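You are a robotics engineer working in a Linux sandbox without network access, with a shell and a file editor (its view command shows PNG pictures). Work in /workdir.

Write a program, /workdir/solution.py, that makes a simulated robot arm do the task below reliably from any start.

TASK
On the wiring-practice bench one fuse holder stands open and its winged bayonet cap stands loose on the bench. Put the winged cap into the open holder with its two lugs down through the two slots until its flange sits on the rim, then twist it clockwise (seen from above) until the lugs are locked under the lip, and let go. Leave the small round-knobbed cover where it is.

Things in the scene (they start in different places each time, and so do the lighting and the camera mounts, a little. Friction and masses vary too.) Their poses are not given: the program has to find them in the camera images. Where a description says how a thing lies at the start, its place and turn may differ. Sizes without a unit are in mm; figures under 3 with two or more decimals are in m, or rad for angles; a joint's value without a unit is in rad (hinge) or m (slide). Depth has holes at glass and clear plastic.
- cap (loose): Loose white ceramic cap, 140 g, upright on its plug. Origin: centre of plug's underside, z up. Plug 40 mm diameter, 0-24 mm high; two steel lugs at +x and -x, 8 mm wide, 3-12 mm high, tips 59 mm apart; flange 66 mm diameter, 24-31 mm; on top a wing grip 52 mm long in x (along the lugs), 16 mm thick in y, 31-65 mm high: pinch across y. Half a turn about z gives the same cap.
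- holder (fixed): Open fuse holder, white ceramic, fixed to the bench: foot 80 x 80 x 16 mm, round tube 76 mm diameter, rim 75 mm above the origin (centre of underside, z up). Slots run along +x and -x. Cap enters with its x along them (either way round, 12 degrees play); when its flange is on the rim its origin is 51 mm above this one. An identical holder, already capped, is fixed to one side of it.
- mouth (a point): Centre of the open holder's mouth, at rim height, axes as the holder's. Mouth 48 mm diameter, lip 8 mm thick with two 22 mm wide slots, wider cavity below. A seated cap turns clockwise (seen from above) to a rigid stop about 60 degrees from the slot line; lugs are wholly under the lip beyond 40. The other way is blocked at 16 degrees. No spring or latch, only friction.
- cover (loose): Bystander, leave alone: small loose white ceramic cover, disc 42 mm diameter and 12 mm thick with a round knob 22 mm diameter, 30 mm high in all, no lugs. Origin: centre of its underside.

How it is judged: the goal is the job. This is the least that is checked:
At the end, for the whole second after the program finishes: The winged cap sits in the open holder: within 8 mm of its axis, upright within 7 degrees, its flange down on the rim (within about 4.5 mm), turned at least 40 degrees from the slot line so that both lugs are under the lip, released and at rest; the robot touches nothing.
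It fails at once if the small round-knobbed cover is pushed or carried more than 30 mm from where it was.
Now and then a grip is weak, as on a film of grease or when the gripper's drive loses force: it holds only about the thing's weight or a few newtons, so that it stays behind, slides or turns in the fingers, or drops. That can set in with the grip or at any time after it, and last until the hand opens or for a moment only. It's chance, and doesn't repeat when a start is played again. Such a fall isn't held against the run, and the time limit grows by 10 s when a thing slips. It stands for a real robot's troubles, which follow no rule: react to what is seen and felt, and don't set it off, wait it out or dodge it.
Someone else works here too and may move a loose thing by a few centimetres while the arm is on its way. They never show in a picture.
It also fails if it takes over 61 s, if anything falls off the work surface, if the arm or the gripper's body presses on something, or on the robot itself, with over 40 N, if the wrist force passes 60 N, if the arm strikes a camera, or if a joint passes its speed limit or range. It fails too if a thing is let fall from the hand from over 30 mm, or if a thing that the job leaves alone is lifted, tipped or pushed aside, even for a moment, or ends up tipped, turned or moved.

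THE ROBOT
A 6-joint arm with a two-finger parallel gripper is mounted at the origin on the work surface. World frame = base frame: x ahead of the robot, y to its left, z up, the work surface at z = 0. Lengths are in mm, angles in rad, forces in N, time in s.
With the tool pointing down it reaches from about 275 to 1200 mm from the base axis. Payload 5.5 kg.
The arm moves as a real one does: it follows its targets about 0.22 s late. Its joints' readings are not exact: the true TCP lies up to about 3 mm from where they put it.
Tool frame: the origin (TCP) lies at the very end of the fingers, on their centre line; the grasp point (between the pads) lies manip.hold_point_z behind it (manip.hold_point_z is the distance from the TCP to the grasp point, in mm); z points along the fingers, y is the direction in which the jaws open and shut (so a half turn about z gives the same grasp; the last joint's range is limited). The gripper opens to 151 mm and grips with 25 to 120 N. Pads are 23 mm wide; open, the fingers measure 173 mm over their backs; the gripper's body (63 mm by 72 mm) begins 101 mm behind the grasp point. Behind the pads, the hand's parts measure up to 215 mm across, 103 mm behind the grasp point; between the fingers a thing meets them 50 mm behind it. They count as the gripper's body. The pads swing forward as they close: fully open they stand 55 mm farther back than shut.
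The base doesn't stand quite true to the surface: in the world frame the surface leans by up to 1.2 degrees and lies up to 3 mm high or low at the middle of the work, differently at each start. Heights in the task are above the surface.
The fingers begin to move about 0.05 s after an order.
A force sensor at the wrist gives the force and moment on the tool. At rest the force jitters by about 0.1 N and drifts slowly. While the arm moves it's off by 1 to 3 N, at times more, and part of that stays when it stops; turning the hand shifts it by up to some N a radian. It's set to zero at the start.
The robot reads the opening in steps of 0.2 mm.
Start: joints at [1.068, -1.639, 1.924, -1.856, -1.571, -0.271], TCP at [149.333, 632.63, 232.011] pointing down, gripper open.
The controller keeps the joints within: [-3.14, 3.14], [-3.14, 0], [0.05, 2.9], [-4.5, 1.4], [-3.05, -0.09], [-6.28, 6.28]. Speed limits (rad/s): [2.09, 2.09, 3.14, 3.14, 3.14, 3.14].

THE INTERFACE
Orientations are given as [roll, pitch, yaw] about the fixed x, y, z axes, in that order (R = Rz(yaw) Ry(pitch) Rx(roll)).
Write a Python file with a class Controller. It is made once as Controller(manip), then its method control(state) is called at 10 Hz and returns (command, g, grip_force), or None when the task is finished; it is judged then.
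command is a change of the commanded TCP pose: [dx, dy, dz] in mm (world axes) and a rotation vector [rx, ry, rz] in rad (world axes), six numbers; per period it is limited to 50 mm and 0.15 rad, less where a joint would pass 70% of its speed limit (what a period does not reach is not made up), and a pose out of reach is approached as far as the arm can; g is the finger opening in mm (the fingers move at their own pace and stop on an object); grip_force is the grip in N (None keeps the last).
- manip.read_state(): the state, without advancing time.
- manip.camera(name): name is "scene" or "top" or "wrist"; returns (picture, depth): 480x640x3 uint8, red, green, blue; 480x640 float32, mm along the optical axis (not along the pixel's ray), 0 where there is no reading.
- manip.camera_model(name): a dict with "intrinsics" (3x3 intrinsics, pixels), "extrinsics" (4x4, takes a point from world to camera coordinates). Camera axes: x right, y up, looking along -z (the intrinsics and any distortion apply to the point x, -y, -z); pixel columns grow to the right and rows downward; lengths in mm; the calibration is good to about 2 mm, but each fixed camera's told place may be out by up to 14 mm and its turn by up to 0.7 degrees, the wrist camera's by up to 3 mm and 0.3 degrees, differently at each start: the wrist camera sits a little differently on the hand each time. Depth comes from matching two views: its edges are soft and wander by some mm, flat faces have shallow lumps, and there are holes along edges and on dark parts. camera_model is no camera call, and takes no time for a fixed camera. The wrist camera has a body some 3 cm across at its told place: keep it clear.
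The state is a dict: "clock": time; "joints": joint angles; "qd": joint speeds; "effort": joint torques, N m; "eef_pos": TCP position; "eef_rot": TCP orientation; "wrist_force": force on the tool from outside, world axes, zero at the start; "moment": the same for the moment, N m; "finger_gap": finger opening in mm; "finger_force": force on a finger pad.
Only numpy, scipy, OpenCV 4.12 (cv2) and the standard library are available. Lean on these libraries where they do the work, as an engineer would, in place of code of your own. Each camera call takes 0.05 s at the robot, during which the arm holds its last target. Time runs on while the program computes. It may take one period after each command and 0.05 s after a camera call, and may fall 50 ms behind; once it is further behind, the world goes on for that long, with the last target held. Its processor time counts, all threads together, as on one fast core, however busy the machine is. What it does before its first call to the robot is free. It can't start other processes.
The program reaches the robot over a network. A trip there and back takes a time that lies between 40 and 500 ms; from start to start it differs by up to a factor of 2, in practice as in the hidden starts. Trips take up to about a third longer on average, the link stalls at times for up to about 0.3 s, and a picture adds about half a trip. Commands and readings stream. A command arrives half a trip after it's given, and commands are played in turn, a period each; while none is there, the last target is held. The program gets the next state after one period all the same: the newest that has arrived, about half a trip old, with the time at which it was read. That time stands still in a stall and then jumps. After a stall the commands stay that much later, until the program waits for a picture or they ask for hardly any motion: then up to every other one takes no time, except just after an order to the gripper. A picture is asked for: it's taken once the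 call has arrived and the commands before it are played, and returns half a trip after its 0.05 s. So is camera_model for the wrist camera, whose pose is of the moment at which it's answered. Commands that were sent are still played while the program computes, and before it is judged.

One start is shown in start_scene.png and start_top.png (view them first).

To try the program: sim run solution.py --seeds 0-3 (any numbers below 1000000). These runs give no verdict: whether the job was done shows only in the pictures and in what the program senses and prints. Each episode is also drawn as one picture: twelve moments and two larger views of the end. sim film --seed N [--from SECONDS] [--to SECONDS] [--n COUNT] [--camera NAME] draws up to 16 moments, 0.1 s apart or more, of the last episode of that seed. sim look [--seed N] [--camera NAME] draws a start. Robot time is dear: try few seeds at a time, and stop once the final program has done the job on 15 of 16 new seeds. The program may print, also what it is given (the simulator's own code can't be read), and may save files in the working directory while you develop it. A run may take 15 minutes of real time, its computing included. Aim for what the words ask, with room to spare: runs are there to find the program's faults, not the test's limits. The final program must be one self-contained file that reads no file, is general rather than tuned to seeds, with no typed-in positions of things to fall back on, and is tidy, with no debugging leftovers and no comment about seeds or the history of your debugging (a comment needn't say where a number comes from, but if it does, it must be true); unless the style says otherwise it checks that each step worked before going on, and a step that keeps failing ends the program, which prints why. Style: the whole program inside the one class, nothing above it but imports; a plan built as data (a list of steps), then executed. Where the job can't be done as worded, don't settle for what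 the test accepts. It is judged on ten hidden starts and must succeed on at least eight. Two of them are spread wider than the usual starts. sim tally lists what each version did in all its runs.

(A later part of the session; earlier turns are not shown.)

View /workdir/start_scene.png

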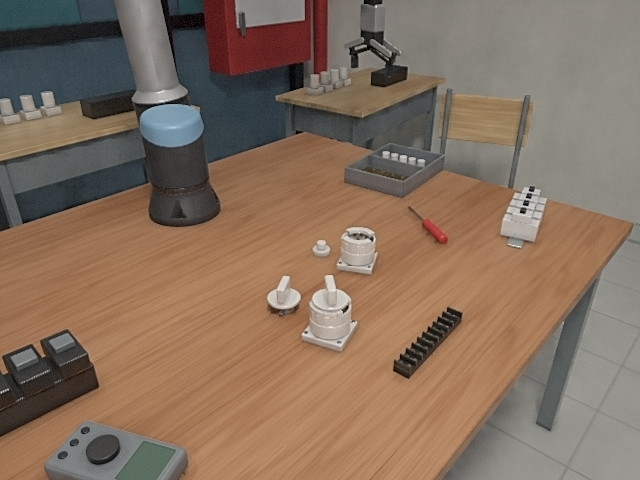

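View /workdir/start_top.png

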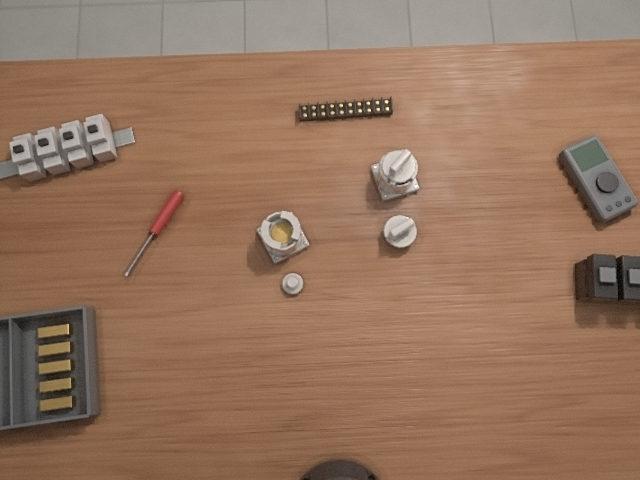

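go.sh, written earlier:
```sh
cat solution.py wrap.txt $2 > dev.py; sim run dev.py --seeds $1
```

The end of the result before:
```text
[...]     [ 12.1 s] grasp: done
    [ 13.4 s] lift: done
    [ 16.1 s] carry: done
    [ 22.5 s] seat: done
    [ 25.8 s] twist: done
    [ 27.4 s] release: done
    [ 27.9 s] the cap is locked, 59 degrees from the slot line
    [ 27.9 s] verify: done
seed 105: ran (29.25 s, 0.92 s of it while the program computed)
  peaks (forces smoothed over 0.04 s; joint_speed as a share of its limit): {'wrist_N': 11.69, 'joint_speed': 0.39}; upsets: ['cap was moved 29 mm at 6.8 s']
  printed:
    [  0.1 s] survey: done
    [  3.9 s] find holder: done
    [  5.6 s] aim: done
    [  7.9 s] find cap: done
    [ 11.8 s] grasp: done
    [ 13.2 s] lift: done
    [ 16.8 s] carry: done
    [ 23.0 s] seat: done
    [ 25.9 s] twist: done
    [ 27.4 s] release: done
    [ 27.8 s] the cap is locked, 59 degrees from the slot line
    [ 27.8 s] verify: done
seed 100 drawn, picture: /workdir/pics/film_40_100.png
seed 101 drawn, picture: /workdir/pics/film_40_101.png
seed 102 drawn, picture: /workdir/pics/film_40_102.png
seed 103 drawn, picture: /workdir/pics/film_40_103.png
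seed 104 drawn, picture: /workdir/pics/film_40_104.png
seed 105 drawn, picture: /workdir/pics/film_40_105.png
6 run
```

```bash
cd /workdir; sed -n 1,470p solution.py; awk 'length>110{print FILENAME": "FNR}' solution.py; wc -l solution.py
```

```bash
cd /workdir; sh go.sh 9-9 inj.txt | grep -v "holder\|survey\|aim"; sh go.sh 16-17 inj2.txt | grep -v "find holder\|survey\|aim"
```

View /workdir/pics/film_40_102.png

```text
import itertools

import cv2
import numpy as np
from scipy import ndimage
from scipy.optimize import least_squares
from scipy.spatial.transform import Rotation


class Controller:
    """Puts the winged bayonet cap into the open fuse holder and locks it.

    Poses are 4x4 matrices in the bench frame (z = height above the surface). The hand's
    target is the vector [x, y, z, yaw, pitch, roll] in that frame, with zero pitch and roll
    pointing down. Steps are generators that yield once per control period and raise Failed
    when their check does not hold.
    """

    class Failed(Exception):
        """A step did not work; the text says why."""

    # The parts (mm, rad).
    RIM = 75.0
    SEAT = 51.0
    CAP_MIDDLE = 27.5
    WING_TOP = 65.0
    TIPPED_ANGLE = np.radians(40)
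    RESTING_TILTS = (1.03, 2.2)  # lying on flange and plug, or on flange and wing
    SLOT_ANGLE = np.arcsin(11 / 24)
    STOP_ANGLE = np.radians(60)
    LOCKED_ANGLE = np.radians(47)

    # The hand (mm, N, N m, s).
    PERIOD = 0.1
    OPENING = 32.0
    FLANGE_OPENING = 84.0
    GRIP_FORCE = 30.0
    GRIP_HEIGHT = 38.0
    TRAVEL_HEIGHT = 160.0
    CARRY_CLEARANCE = 28.0
    MIN_REACH = 305.0
    MAX_LEAN = 0.95
    WRIST_LENGTH = 400.0
    SHOULDER_OFFSET = 174.0
    TOUCH_FORCE = 4.0
    TOUCH_TORQUE = 0.15
    BUMP_FORCE = 15.0

    # The grid of the height maps (mm, cells).
    CELL = 3.0
    MAP_CORNER = np.array([150.0, -600.0])
    MAP_SHAPE = (300, 400)

    MAX_FAILURES = 4

    def __init__(self, manip):
        self.manip = manip
        # Name, action, when the step is needed (None: always), where to resume if it fails.
        self.plan = [
            ("survey", self.survey, None, "survey"),
            ("find holder", self.find_holder, None, "survey"),
            ("aim", self.aim, lambda: not self.aimed, "aim"),
            ("find cap", self.find_cap, lambda: self.held is None, "find cap"),
            ("stand cap up", self.stand_up, self.cap_is_tipped, "find cap"),
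            ("grasp", self.grasp, lambda: self.held is None, "find cap"),
            ("lift", self.lift, lambda: not (self.lifted or self.cap_is_seated()), "find cap"),
            ("carry", self.carry, lambda: not self.cap_is_seated(), "find cap"),
            ("seat", self.seat, None, "aim"),
            ("twist", self.twist, None, "find cap"),
            ("release", self.release, None, "find cap"),
            ("verify", self.verify, None, "find cap"),
        ]
        self.state = None
        self.view = None
        self.bench = np.eye(4)
        self.sent = None
        self.home = None
        self.target = None
        self.opening = self.OPENING
        self.clutter = None     # points on what stands on the bench, the loose cap left out
        self.holder = None
        self.capped = None
        self.cap = None
        self.held = None        # the cap's pose in the tool frame while it is gripped
        self.jaw_centre = 0.0   # where, along tool y, the wrist camera sees the jaws meet
        self.slot_yaw = None    # the hand's yaw for entering the slots
        self.aimed = False
        self.lifted = False
        self.runner = self.execute()

    # ------------------------------------------------------------------ execution

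    def control(self, state):
        self.state = state
        if self.sent is None:
            self.sent = self.tool()
            self.target = self.as_target(self.sent, 0.0)
            self.home = self.target.copy()
        if next(self.runner, "done") == "done":
            return None
        goal = self.bench @ self.hand_pose(self.target)
        turn = Rotation.from_matrix(goal[:3, :3] @ self.sent[:3, :3].T).as_rotvec()
        command = np.r_[goal[:3, 3] - self.sent[:3, 3], turn]
        self.sent = goal
        return command, self.opening, self.GRIP_FORCE

    def execute(self):
        names = [step[0] for step in self.plan]
        failures = dict.fromkeys(names, 0)
        index = 0
        while index < len(self.plan):
            name, action, needed, fallback = self.plan[index]
            index += 1
            if needed and not needed():
                continue
            try:
                yield from action()
                self.report(f"{name}: done")
            except self.Failed as reason:
                self.report(f"{name}: failed, {reason}")
                failures[name] += 1
                if failures[name] >= self.MAX_FAILURES:
                    self.report(f"giving up, '{name}' keeps failing: {reason}")
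                    return
                index = names.index(fallback)

    def report(self, text):
        print(f"[{self.state['clock']:5.1f} s] {text}")

    def require(self, condition, reason):
        if not condition:
            raise self.Failed(reason)

    def cap_is_seated(self):
        x, y, z = self.into(self.holder, self.cap[:3, 3])
        return np.hypot(x, y) < 10 and abs(z - self.SEAT) < 3

    def cap_is_tipped(self):
        return self.held is None and self.tilt_of(self.cap) > self.TIPPED_ANGLE

    def twist_angle(self, yaw):
        """How far a wing at this yaw is turned clockwise from the slot line."""
        return self.nearest(self.yaw_of(self.holder) - yaw, self.STOP_ANGLE / 2, np.pi)

    # ------------------------------------------------------------------ steps

    def survey(self):
        """Find the parts roughly in the top camera's height map."""
        if np.linalg.norm(self.target - self.home) > 1:
            yield from self.move(self.home)
        points = self.level_bench(self.look("top"))
        self.capped = self.match(points, self.capped_profile)
        rest = points[~self.near(points, self.capped, 46)]
        self.holder = self.match(rest, self.holder_profile)
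        self.cap = self.match(rest[~self.near(rest, self.holder, 46)], self.cap_profile)
        self.clutter = points[(abs(points[:, 2] - 70) < 58) & ~self.near(points, self.cap, 48)][::3]

    def find_holder(self):
        """Measure bench and holder from close by, and correct the survey by what is found."""
        yield from self.move(self.viewpoint(self.holder, self.TRAVEL_HEIGHT, 0.5, 70))
        holder = self.fit_holder(self.level_bench(self.look("wrist")))
        shift = holder[:2, 3] - self.holder[:2, 3]
        self.cap[:2, 3] += shift
        self.capped[:2, 3] += shift
        self.clutter[:, :2] += shift
        self.holder = holder
        self.slot_yaw = self.nearest(self.yaw_of(holder), self.target[3], np.pi)

    def aim(self):
        """Measure the holder with the hand turned as it will be for seating the cap.

        The wrist camera's mounting error is then the same for holder and gripped cap, and cancels.
        """
        height = self.TRAVEL_HEIGHT + (0 if self.held is None else 20)
        yield from self.rise(height)
        yield from self.move(self.viewpoint(self.holder, height, self.slot_yaw, 70))
        self.holder = self.fit_holder(self.look("wrist"))
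        self.aimed = True

    def find_cap(self):
        """Look where the cap was last seen; failing that, at any new lump or from higher up."""
        yield from self.rise(self.TRAVEL_HEIGHT)
        self.opening = self.OPENING
        height = self.TRAVEL_HEIGHT
        yaw = self.target[3] if self.cap_is_tipped() else self.yaw_of(self.cap)
        for _ in range(3):
            yaw = self.nearest(yaw, self.slot_yaw, np.pi)
            yield from self.move(self.viewpoint(self.cap, height, yaw, 10))
            points = self.look("wrist")
            try:
                self.cap = self.fit_cap(points, 1.25 * height)
                return
            except self.Failed:
                lumps = [self.pose(lump.mean(0)) for lump in self.lumps(self.loose_points(points, 400))]
            tall_clutter = self.clutter[self.clutter[:, 2] > 35]
            new = [lump for lump in lumps if not self.near(tall_clutter, lump, 20).any()]
            height = self.TRAVEL_HEIGHT if new else 2 * self.TRAVEL_HEIGHT
            yaw += 0.9
            self.cap = self.pose((new[0] if new else self.cap)[:3, 3], yaw)
        raise self.Failed("the cap is not to be seen")

    def stand_up(self):
        """Pinch a fallen cap across its flange, swing it upright and set it down."""
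        pick, place, clearance = self.plan_righting()
        self.opening = self.FLANGE_OPENING
        yield from self.move(self.backed_off(pick), settle=False)
        yield from self.move(pick, speed=220)
        yield from self.set_fingers(0.0)
        if abs(self.state["finger_gap"] - 65) < 6:
            self.held = np.linalg.inv(self.tool()) @ self.cap
            try:
                yield from self.move(pick + clearance, speed=200, settle=False)
                yield from self.move(place + clearance, speed=200, settle=False)
                yield from self.move(place, speed=150)
            except self.Failed:
                if self.held is not None:
                    yield from self.move(pick + clearance, speed=200, settle=False)
                    yield from self.move(pick + [0, 0, 4, 0, 0, 0], speed=150)
        yield from self.let_go(self.FLANGE_OPENING)
        yield from self.move(self.backed_off(self.target), settle=False)
        yield from self.find_cap()
        self.require(not self.cap_is_tipped(), "the cap still lies on its side")

    def grasp(self):
        """Hover over the wing, see that it is still there, and pinch it."""
        hover = self.grip_target(self.WING_TOP + 12)
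        if np.linalg.norm(hover[:2] - self.target[:2]) > 20 or abs(hover[3] - self.target[3]) > 0.4:
            yield from self.move(np.r_[hover[:2], self.TRAVEL_HEIGHT, hover[3:]], settle=False)
        yield from self.move(hover)
        self.cap = self.fit_cap(self.look("wrist"), 120)
        error = self.grip_target(self.WING_TOP + 12) - hover
        self.require(np.linalg.norm(error[:3]) < 5 and np.linalg.norm(error[3:]) < 0.2,
                     "the cap has moved")
        yield from self.move(self.grip_target(self.GRIP_HEIGHT), speed=70)
        yield from self.set_fingers(0.0)
        gap = self.state["finger_gap"]
        if not 11 < gap < 19:
            yield from self.let_go()
            raise self.Failed(f"the fingers closed to {gap:.1f} mm")
        self.note_held()
        self.lifted = False

    def lift(self):
        """Raise the cap a little and see that it came along; if not, put it back."""
        rest, grip = self.cap[2, 3], self.held[2, 3]
        try:
            yield from self.move(self.target + [0, 0, 12, 0, 0, 0], speed=60)
            self.measure_held()
            slide = self.held[2, 3] - grip
            self.require(slide < 2.5, f"the cap slid {slide:.0f} mm in the fingers")
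        except self.Failed:
            yield from self.move(self.target - [0, 0, np.clip(self.cap[2, 3] - rest - 1, 0, 12), 0, 0, 0])
            yield from self.let_go()
            raise
        self.jaw_centre = self.held[1, 3]
        self.lifted = True

    def carry(self):
        """Bring the cap over the mouth, clear of both holders, and measure it there."""
        goal = self.place_target(self.RIM + self.CARRY_CLEARANCE)
        path = np.linspace(self.target[:3], goal[:3], 50)
        if self.near(path, self.capped, 75).any():
            over = self.place_target(self.SEAT + self.WING_TOP + self.CARRY_CLEARANCE)
            yield from self.rise(over[2])
            yield from self.move(over, speed=300, settle=False)
        yield from self.rise(goal[2])
        yield from self.move(goal, speed=300)
        self.measure_held()

    def seat(self):
        """Lower the lugs through the slots until the flange is felt on the rim."""
        if not self.cap_is_seated():
            yield from self.move(self.place_target(self.RIM + 3), speed=100)
        expected = self.place_target(self.SEAT)[2]
        yield from self.press(2, expected + 1, overrun=5, leads=(3.2, 1.3), relief=0.5)
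        self.measure_held()
        if not self.cap_is_seated():
            self.aimed = False
            gap = self.cap[2, 3] - self.holder[2, 3] - self.SEAT
            raise self.Failed(f"the flange stopped {gap:.0f} mm above the rim")

    def twist(self):
        """Turn clockwise until the stop is felt."""
        expected = self.target[3] + self.twist_angle(self.target[3]) - self.STOP_ANGLE
        yield from self.press(3, expected + 0.04, overrun=0.14, leads=(0.25, 0.04), relief=0.015)
        angle = self.twist_angle(self.target[3])
        if angle < self.LOCKED_ANGLE:
            yield from self.let_go()
            raise self.Failed(f"the cap jammed at {np.degrees(angle):.0f} degrees")

    def release(self):
        yield from self.let_go()
        self.require(self.state["finger_gap"] > self.OPENING - 3, "the fingers did not open")
        yield from self.move(np.r_[self.target[:2], self.TRAVEL_HEIGHT, self.target[3:]])

    def verify(self):
        """See that the released cap is down on the rim, upright and turned under the lip."""
        yield
        self.cap = self.fit_cap(self.look("wrist"), 120)
        self.require(self.cap_is_seated() and self.tilt_of(self.cap) < 0.06, "the cap is not seated")
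        angle = self.twist_angle(self.yaw_of(self.cap))
        self.require(angle > self.LOCKED_ANGLE, f"the cap is turned only {np.degrees(angle):.0f} degrees")
        self.report(f"the cap is locked, {np.degrees(angle):.0f} degrees from the slot line")

    # ------------------------------------------------------------------ righting a fallen cap

    def plan_righting(self):
        """Targets to pick the cap up and set it down, and the lift between, with room for the hand.

        Released at a small tilt the cap rocks upright by itself. Where the hand cannot swing it
        that far, it is laid in the next resting pose, wing away from the base, for another round.
        """
        middle = self.cap[:3, 3] + self.CAP_MIDDLE * self.cap[:3, 2]
        seen = self.look("wrist")
        seen = seen[(abs(seen[:, 2] - 65) < 53) & (np.linalg.norm(seen - middle, axis=1) > 48)]
        obstacles = np.vstack([self.clutter, seen[::10]])
        obstacles = obstacles[self.near(obstacles, self.cap, 350)]
        spots = [middle[:2]] + [middle[:2] + radius * np.array([np.cos(angle), np.sin(angle)])
                                for radius in (60, 120) for angle in np.arange(8) * np.pi / 4]
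        spots = [spot for spot in spots if np.linalg.norm(spot) > self.MIN_REACH + 70
                 and np.hypot(*(obstacles[:, :2] - spot).T).min(initial=np.inf) > 50]
        heading = np.arctan2(self.cap[1, 2], self.cap[0, 2])
        yaw = self.nearest(heading, np.clip(self.target[3], -1, 1), np.pi)
        side = np.cos(yaw - heading)
        for end_tilt, share in itertools.product((0.0, 0.35, *self.RESTING_TILTS), (0.5, 0.25, 0.75, 0.0)):
            swing = self.tilt_of(self.cap) - end_tilt
            pick = self.flange_target(middle, yaw, side * swing * share)
            if swing < 0.3 or not self.has_room(pick, obstacles):
                continue
            height = 4 + max(r * np.sin(end_tilt) + (self.CAP_MIDDLE - z) * np.cos(end_tilt)
                             for r, z in ((20, 0), (29.5, 3), (33, 24), (33, 31), (26, 65)))
            turns = [0.0, 1.2, -1.2]
            if end_tilt in self.RESTING_TILTS:
                turns.sort(key=lambda turn: -np.cos(heading + turn - np.arctan2(middle[1], middle[0])))
            for spot, turn, lift in itertools.product(spots, turns, (30, 130)):
                place = self.flange_target([*spot, height], yaw + turn, side * swing * (share - 1))
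                clearance = np.array([0, 0, lift, 0, 0, 0])
                if self.has_room(place, obstacles) and all(
                        self.has_room(target + clearance, obstacles, loaded=True)
                        for target in np.linspace(pick, place, 6)):
                    return pick, place, clearance
        raise self.Failed("the hand has no room to right the cap")

    def flange_target(self, middle, yaw, pitch):
        """The target that has the pads either side of a flange centred on this point."""
        target = np.r_[middle, yaw, pitch, 0.0]
        target[:3] += self.manip.hold_point_z * self.hand_pose(target)[:3, 2]
        return target

    def has_room(self, target, obstacles, loaded=False):
        """Whether the arm reaches a target with the hand, opened for the flange, clear of the points."""
        if abs(target[4]) > self.MAX_LEAN or np.linalg.norm(self.wrist(target)[:2]) < self.MIN_REACH:
            return False
        x, y, z = self.into(self.hand_pose(target), obstacles).T
        pads = (z < 2) & (abs(x) < 17) & (abs(y) < 59)
        links = (z < -45) & (abs(x) < 28) & (abs(y) < 80)
        body = (z < -110) & (abs(x) < 60) & (abs(y) < 60)
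        camera = (z < -180) & (abs(x - 100) < 40) & (abs(y) < 50)
        cap = loaded & (np.linalg.norm([x, y, z + self.manip.hold_point_z], axis=0) < 48)
        return not (pads | links | body | camera | cap).any()

    def backed_off(self, target):
        """The target drawn back along the fingers to the travel height."""
        axis = self.hand_pose(target)[:3, 2]
        return target + np.r_[axis / axis[2] * max(self.TRAVEL_HEIGHT - target[2], 0), 0, 0, 0]

    # ------------------------------------------------------------------ the grip

    def set_fingers(self, opening):
        """Order an opening and wait until the fingers reach it or rest on something."""
        self.opening = opening
        for _ in range(20):
            before = self.state
            yield
            gap = self.state["finger_gap"]
            pinching = (opening == 0 and self.state["finger_force"] > self.GRIP_FORCE / 2
                        and self.state["clock"] > before["clock"] and abs(gap - before["finger_gap"]) < 0.5)
            if pinching or abs(gap - opening) < 1.5:
                return

    def let_go(self, opening=OPENING):
        self.forget_grip()
        yield from self.set_fingers(opening)

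    def forget_grip(self):
        if self.held is not None:
            self.cap = self.tool() @ self.held
        self.held, self.opening = None, self.OPENING

    def require_grip(self, gripped):
        if self.held is not None and not gripped:
            self.forget_grip()
            raise self.Failed("the cap has left the fingers")

    def note_held(self):
        """Record the cap's pose in the hand; the pads leave it free to swing about tool y only."""
        held = np.linalg.inv(self.tool()) @ self.cap
        swing = np.arctan2(-held[0, 2], -held[2, 2])
        self.held = self.pose(held[:3, 3], 0.0, swing if abs(swing) > 0.02 else 0.0, np.pi)
        self.cap = self.tool() @ self.held

    def measure_held(self):
        points = self.look("wrist")
        x, y, z = self.into(self.tool(), points).T
        wing_end = (abs(x - 28) < 12) & (abs(y) < 12) & (abs(z + 15) < 20)
        self.require_grip(wing_end.sum() > 40)
        self.cap = self.tool() @ self.held
        self.cap = self.fit_cap(points, 60)
        self.note_held()

    # ------------------------------------------------------------------ motion

    def move(self, goal, speed=480.0, settle=True):
        """Glide to the goal along a straight line; back off and fail on a bump."""
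        start, change = self.target, goal - self.target
        count = int(self.duration(start, goal, speed) / self.PERIOD) + 1
        zero = self.force()
        for tick in range(1, count + (30 if settle else 1)):
            share = min(tick / count, 1.0)
            self.target = start + change * share ** 2 * (3 - 2 * share)
            yield
            self.require_grip(self.state["finger_gap"] > 8)
            load = np.linalg.norm(self.force() - zero)
            if load > self.BUMP_FORCE + np.linalg.norm(zero):
                yield from self.retreat(self.measured() - change * 3 / max(np.linalg.norm(change[:3]), 3))
                raise self.Failed("the hand bumped into something")
            if share == 1 and self.arrived():
                return
            if tick == count + 14 and load < self.TOUCH_FORCE and self.is_still():
                self.sent = self.bench @ self.tool()  # the arm cut a command short: make it up

    def duration(self, start, goal, speed):
        """The time for a smooth move that keeps tool and joint speeds within their limits."""
        path = np.linspace(start, goal, 9)
        wrist = np.array([self.wrist(target) for target in path])
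        reach = np.maximum(np.hypot(wrist[:, 0], wrist[:, 1]), self.MIN_REACH)
        base = np.unwrap(np.arctan2(wrist[:, 1], wrist[:, 0])) - np.arcsin(self.SHOULDER_OFFSET / reach)
        sweep = 8 * np.max(np.linalg.norm(np.diff(wrist, axis=0), axis=1) / reach[1:])
        spin = 8 * np.max(abs(np.diff(base - path[:, 3])))
        distance, angle = np.linalg.norm((goal - start)[:3]), np.linalg.norm((goal - start)[3:])
        peak = 1.5 * max(distance / speed, angle / 1.45, sweep / 1.2, spin / 1.9)
        return max(peak, np.sqrt(distance / 250), np.sqrt(angle))

    def retreat(self, goal):
        """Go back to a nearby goal as fast as a command allows."""
        for _ in range(20):
            change = goal - self.target
            excess = max(np.linalg.norm(change[:3]) / 40, np.linalg.norm(change[3:]) / 0.14, 1)
            self.target = self.target + change / excess
            yield
            if self.arrived():
                return

    def rise(self, height):
        if self.target[2] < height - 3:
            yield from self.move(np.r_[self.target[:2], height, self.target[3:]], settle=False)

    def press(self, axis, expected, overrun, leads, relief):
        """Decrease the height (axis 2) or yaw (axis 3) until contact, yielding to side forces.

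        The target leads the measured pose by at most leads[0], and by leads[1] beyond the
        expected contact. That bounds the load however late the readings come.
        """
        zero, zero_torque = self.force(), self.state["moment"][2]
        for _ in range(120):
            self.require_grip(self.state["finger_gap"] > 8)
            force, now = self.force() - zero, self.measured()[axis]
            touched = (force[2] > self.TOUCH_FORCE if axis == 2
                       else self.state["moment"][2] - zero_torque > self.TOUCH_TORQUE)
            if touched or np.linalg.norm(force) > self.BUMP_FORCE or now < expected - overrun:
806 solution.py
```

```text
seed 9: ran (58.62 s, 1.49 s of it while the program computed)
  peaks (forces smoothed over 0.04 s; joint_speed as a share of its limit): {'wrist_N': 13.61, 'joint_speed': 0.64}; upsets: ['cap was moved 22 mm at 3.2 s']
  printed:
    [  8.4 s]     cap [423.5 -86.6   0.7] yaw 132.2 tilt 0.5 in hand [  4.4  20.6 159.3]
    [  8.4 s] find cap: done
    [ 10.5 s]     cap [422.7 -86.3   0.7] yaw 132.0 tilt 0.2 in hand [-0.7  0.4 77. ]
    [ 12.5 s] grasp: done
    [ 14.0 s]     cap [422.3 -87.1  12.4] yaw 118.7 tilt 0.1 in hand [ 0.4  0.8 38.2]
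    [ 14.0 s] lift: done
    inject 15.1167 [457. -60. 141.]
    inject 15.2167 [473. -49. 141.]
    [ 15.7 s] carry: failed, the cap has left the fingers
    [ 20.5 s]     cap [448.2  11.3  43.9] yaw 42.0 tilt 125.3 in hand [  3.2  11.7 116.1]
    [ 20.5 s] find cap: done
    [ 21.4 s]     righting [442.74  17.3   17.06  -0.84  -0.92   0.  ] [439.6   40.7   26.2   -2.04   0.92   0.  ] 30
    [ 36.1 s]     cap [426.2  14.8   0.1] yaw 151.4 tilt 0.3 in hand [  9.9   5.6 159.9]
    [ 36.1 s] stand cap up: done
    [ 38.0 s]     cap [425.7  14.2   0. ] yaw 149.0 tilt 0.4 in hand [-0.2  1.6 77.1]
    [ 40.0 s] grasp: done
    [ 41.5 s]     cap [425.3  14.5  11.7] yaw 135.2 tilt 0.4 in hand [-0.3  0.7 38.2]
    [ 41.5 s] lift: done
    [ 44.5 s]     cap [554.8  14.1 102.8] yaw 2.8 tilt 0.4 in hand [-1.   0.3 38.3]
    [ 44.5 s] carry: done
    [ 51.5 s]     cap [556.   13.7  50.9] yaw 1.2 tilt 0.1 in hand [-0.8  0.5 38.3]
    [ 51.5 s] seat: done
    [ 54.8 s] twist: done
    [ 56.5 s] release: done
    [ 57.1 s]     cap [555.6  14.5  50.5] yaw 136.3 tilt 0.1 in hand [ -0.9   0.6 109.5]
    [ 57.1 s] the cap is locked, 59 degrees from the slot line
    [ 57.1 s] verify: done
    log 112795
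seed 9 drawn, picture: /workdir/pics/film_41_9.png
1 run
seed 16: ran (56.81 s, 1.35 s of it while the program computed)
  peaks (forces smoothed over 0.04 s; joint_speed as a share of its limit): {'wrist_N': 10.45, 'joint_speed': 0.57}; upsets: ['cap was moved 20 mm at 2.4 s']
  printed:
    [  4.2 s]     holder [553.  -73.5   0.2] yaw 170.7 capped [663. 111.] cap [519. 153.]
    [  6.2 s]     holder [552.8 -71.8  -0. ] yaw 171.2 capped [670. 125.] cap [526. 167.]
    [  8.5 s]     cap [543.3 156.6  -1.4] yaw 80.8 tilt 0.9 in hand [  7.5  19.8 161.4]
    [  8.5 s] find cap: done
    [ 10.6 s]     cap [544.6 155.7  -1.4] yaw 80.8 tilt 0.4 in hand [-0.7  1.5 77. ]
    [ 12.3 s] grasp: done
    [ 13.4 s]     cap [543.2 155.2  10.4] yaw 67.0 tilt 0.8 in hand [-0.6 -1.2 38.1]
    [ 13.4 s] lift: done
    inject 15.5083 [ -2.  88. 141.]
    inject 15.6167 [ -2.  68. 141.]
    inject 15.7167 [ -1.  51. 141.]
    [ 16.1 s] carry: failed, the cap has left the fingers
    [ 17.5 s]     cap [554.6  19.8  44. ] yaw 169.5 tilt 125.4 in hand [  2.9 -84.6 116. ]
    [ 17.5 s] find cap: done
    [ 18.0 s]     righting [557.04  32.16  13.01   1.38   0.58   0.  ] [560.85  51.49  26.84   1.38  -0.58   0.  ] 30
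    [ 27.1 s]     cap [549.2  14.5  13.8] yaw 168.4 tilt 57.7 in hand [  4.6  -3.9 146.2]
    [ 27.1 s] stand cap up: failed, the cap still lies on its side
    [ 28.2 s]     cap [548.9  14.4  13.7] yaw 169.0 tilt 57.4 in hand [  9.8  -0.3 146.3]
    [ 28.2 s] find cap: done
    [ 28.5 s]     righting [550.19  28.82  12.72   1.48   0.5    0.  ] [551.7   46.04  15.71   1.48  -0.5    0.  ] 30
    [ 38.1 s]     cap [546.7  39.3  -0.8] yaw 160.0 tilt 0.4 in hand [  5.9  -0.5 160.8]
    [ 38.1 s] stand cap up: done
    [ 39.7 s]     cap [547.   39.4  -0.8] yaw 160.9 tilt 0.4 in hand [ 0.2 -1.4 77.1]
    [ 41.6 s] grasp: done
    [ 42.9 s]     cap [546.8  39.3  11. ] yaw 146.4 tilt 0.4 in hand [-0. -1. 38.]
    [ 42.9 s] lift: done
    [ 45.3 s]     cap [552.3 -71.6 102.9] yaw 158.4 tilt 0.1 in hand [-0.5 -1.1 38. ]
    [ 45.3 s] carry: done
    [ 50.5 s]     cap [552.4 -71.7  51.3] yaw 157.9 tilt 0.6 in hand [-1.  -1.2 38. ]
    [ 50.5 s] seat: done
    [ 53.5 s] twist: done
    [ 55.0 s] release: done
    [ 55.4 s]     cap [554.2 -71.9  51. ] yaw 112.3 tilt 0.2 in hand [ -0.7  -1.2 109. ]
    [ 55.4 s] the cap is locked, 59 degrees from the slot line
    [ 55.4 s] verify: done
    log 112790
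seed 17: stopped at 23.27 s: the force at the wrist passed 60 N (23.27 s, 0.88 s of it while the program computed)
  peaks (forces smoothed over 0.04 s; joint_speed as a share of its limit): {'wrist_N': 67.48, 'joint_speed': 0.48}
  printed:
    [  3.5 s]     holder [589.8 147.1  -0.3] yaw 172.0 capped [ 570. -108.] cap [381. 258.]
    [  5.7 s]     holder [590.2 146.3  -0.5] yaw 172.0 capped [ 587. -117.] cap [398. 249.]
    [  7.8 s]     cap [396.4 247.7  -0.6] yaw 2.9 tilt 0.4 in hand [  8.2   0.8 160.6]
    [  7.8 s] find cap: done
    [  9.6 s]     cap [397.  246.3  -1.1] yaw 4.9 tilt 0.4 in hand [ 0.6  1.4 77.5]
    [ 11.5 s] grasp: done
    [ 12.8 s]     cap [396.5 247.1  10.3] yaw 175.4 tilt 0.4 in hand [-0.3 -0.8 38.5]
    [ 12.8 s] lift: done
    inject 14.5 [-97.  51. 142.]
    inject 14.5917 [-75.  39. 142.]
    inject 14.6917 [-52.  27. 142.]
    [ 15.2 s] carry: failed, the cap has left the fingers
    [ 16.9 s]     cap [389.1 137.   16.8] yaw 22.0 tilt 41.4 in hand [-186.5   37.4  143.2]
    [ 16.9 s] find cap: done
    [ 17.4 s]     righting [392.37 148.33  20.56   1.29   0.36   0.  ] [395.93 160.53  14.66   1.29  -0.36   0.  ] 30
seed 16 drawn, picture: /workdir/pics/film_43_16.png
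seed 17 drawn, picture: /workdir/pics/film_43_17.png
2 run
```

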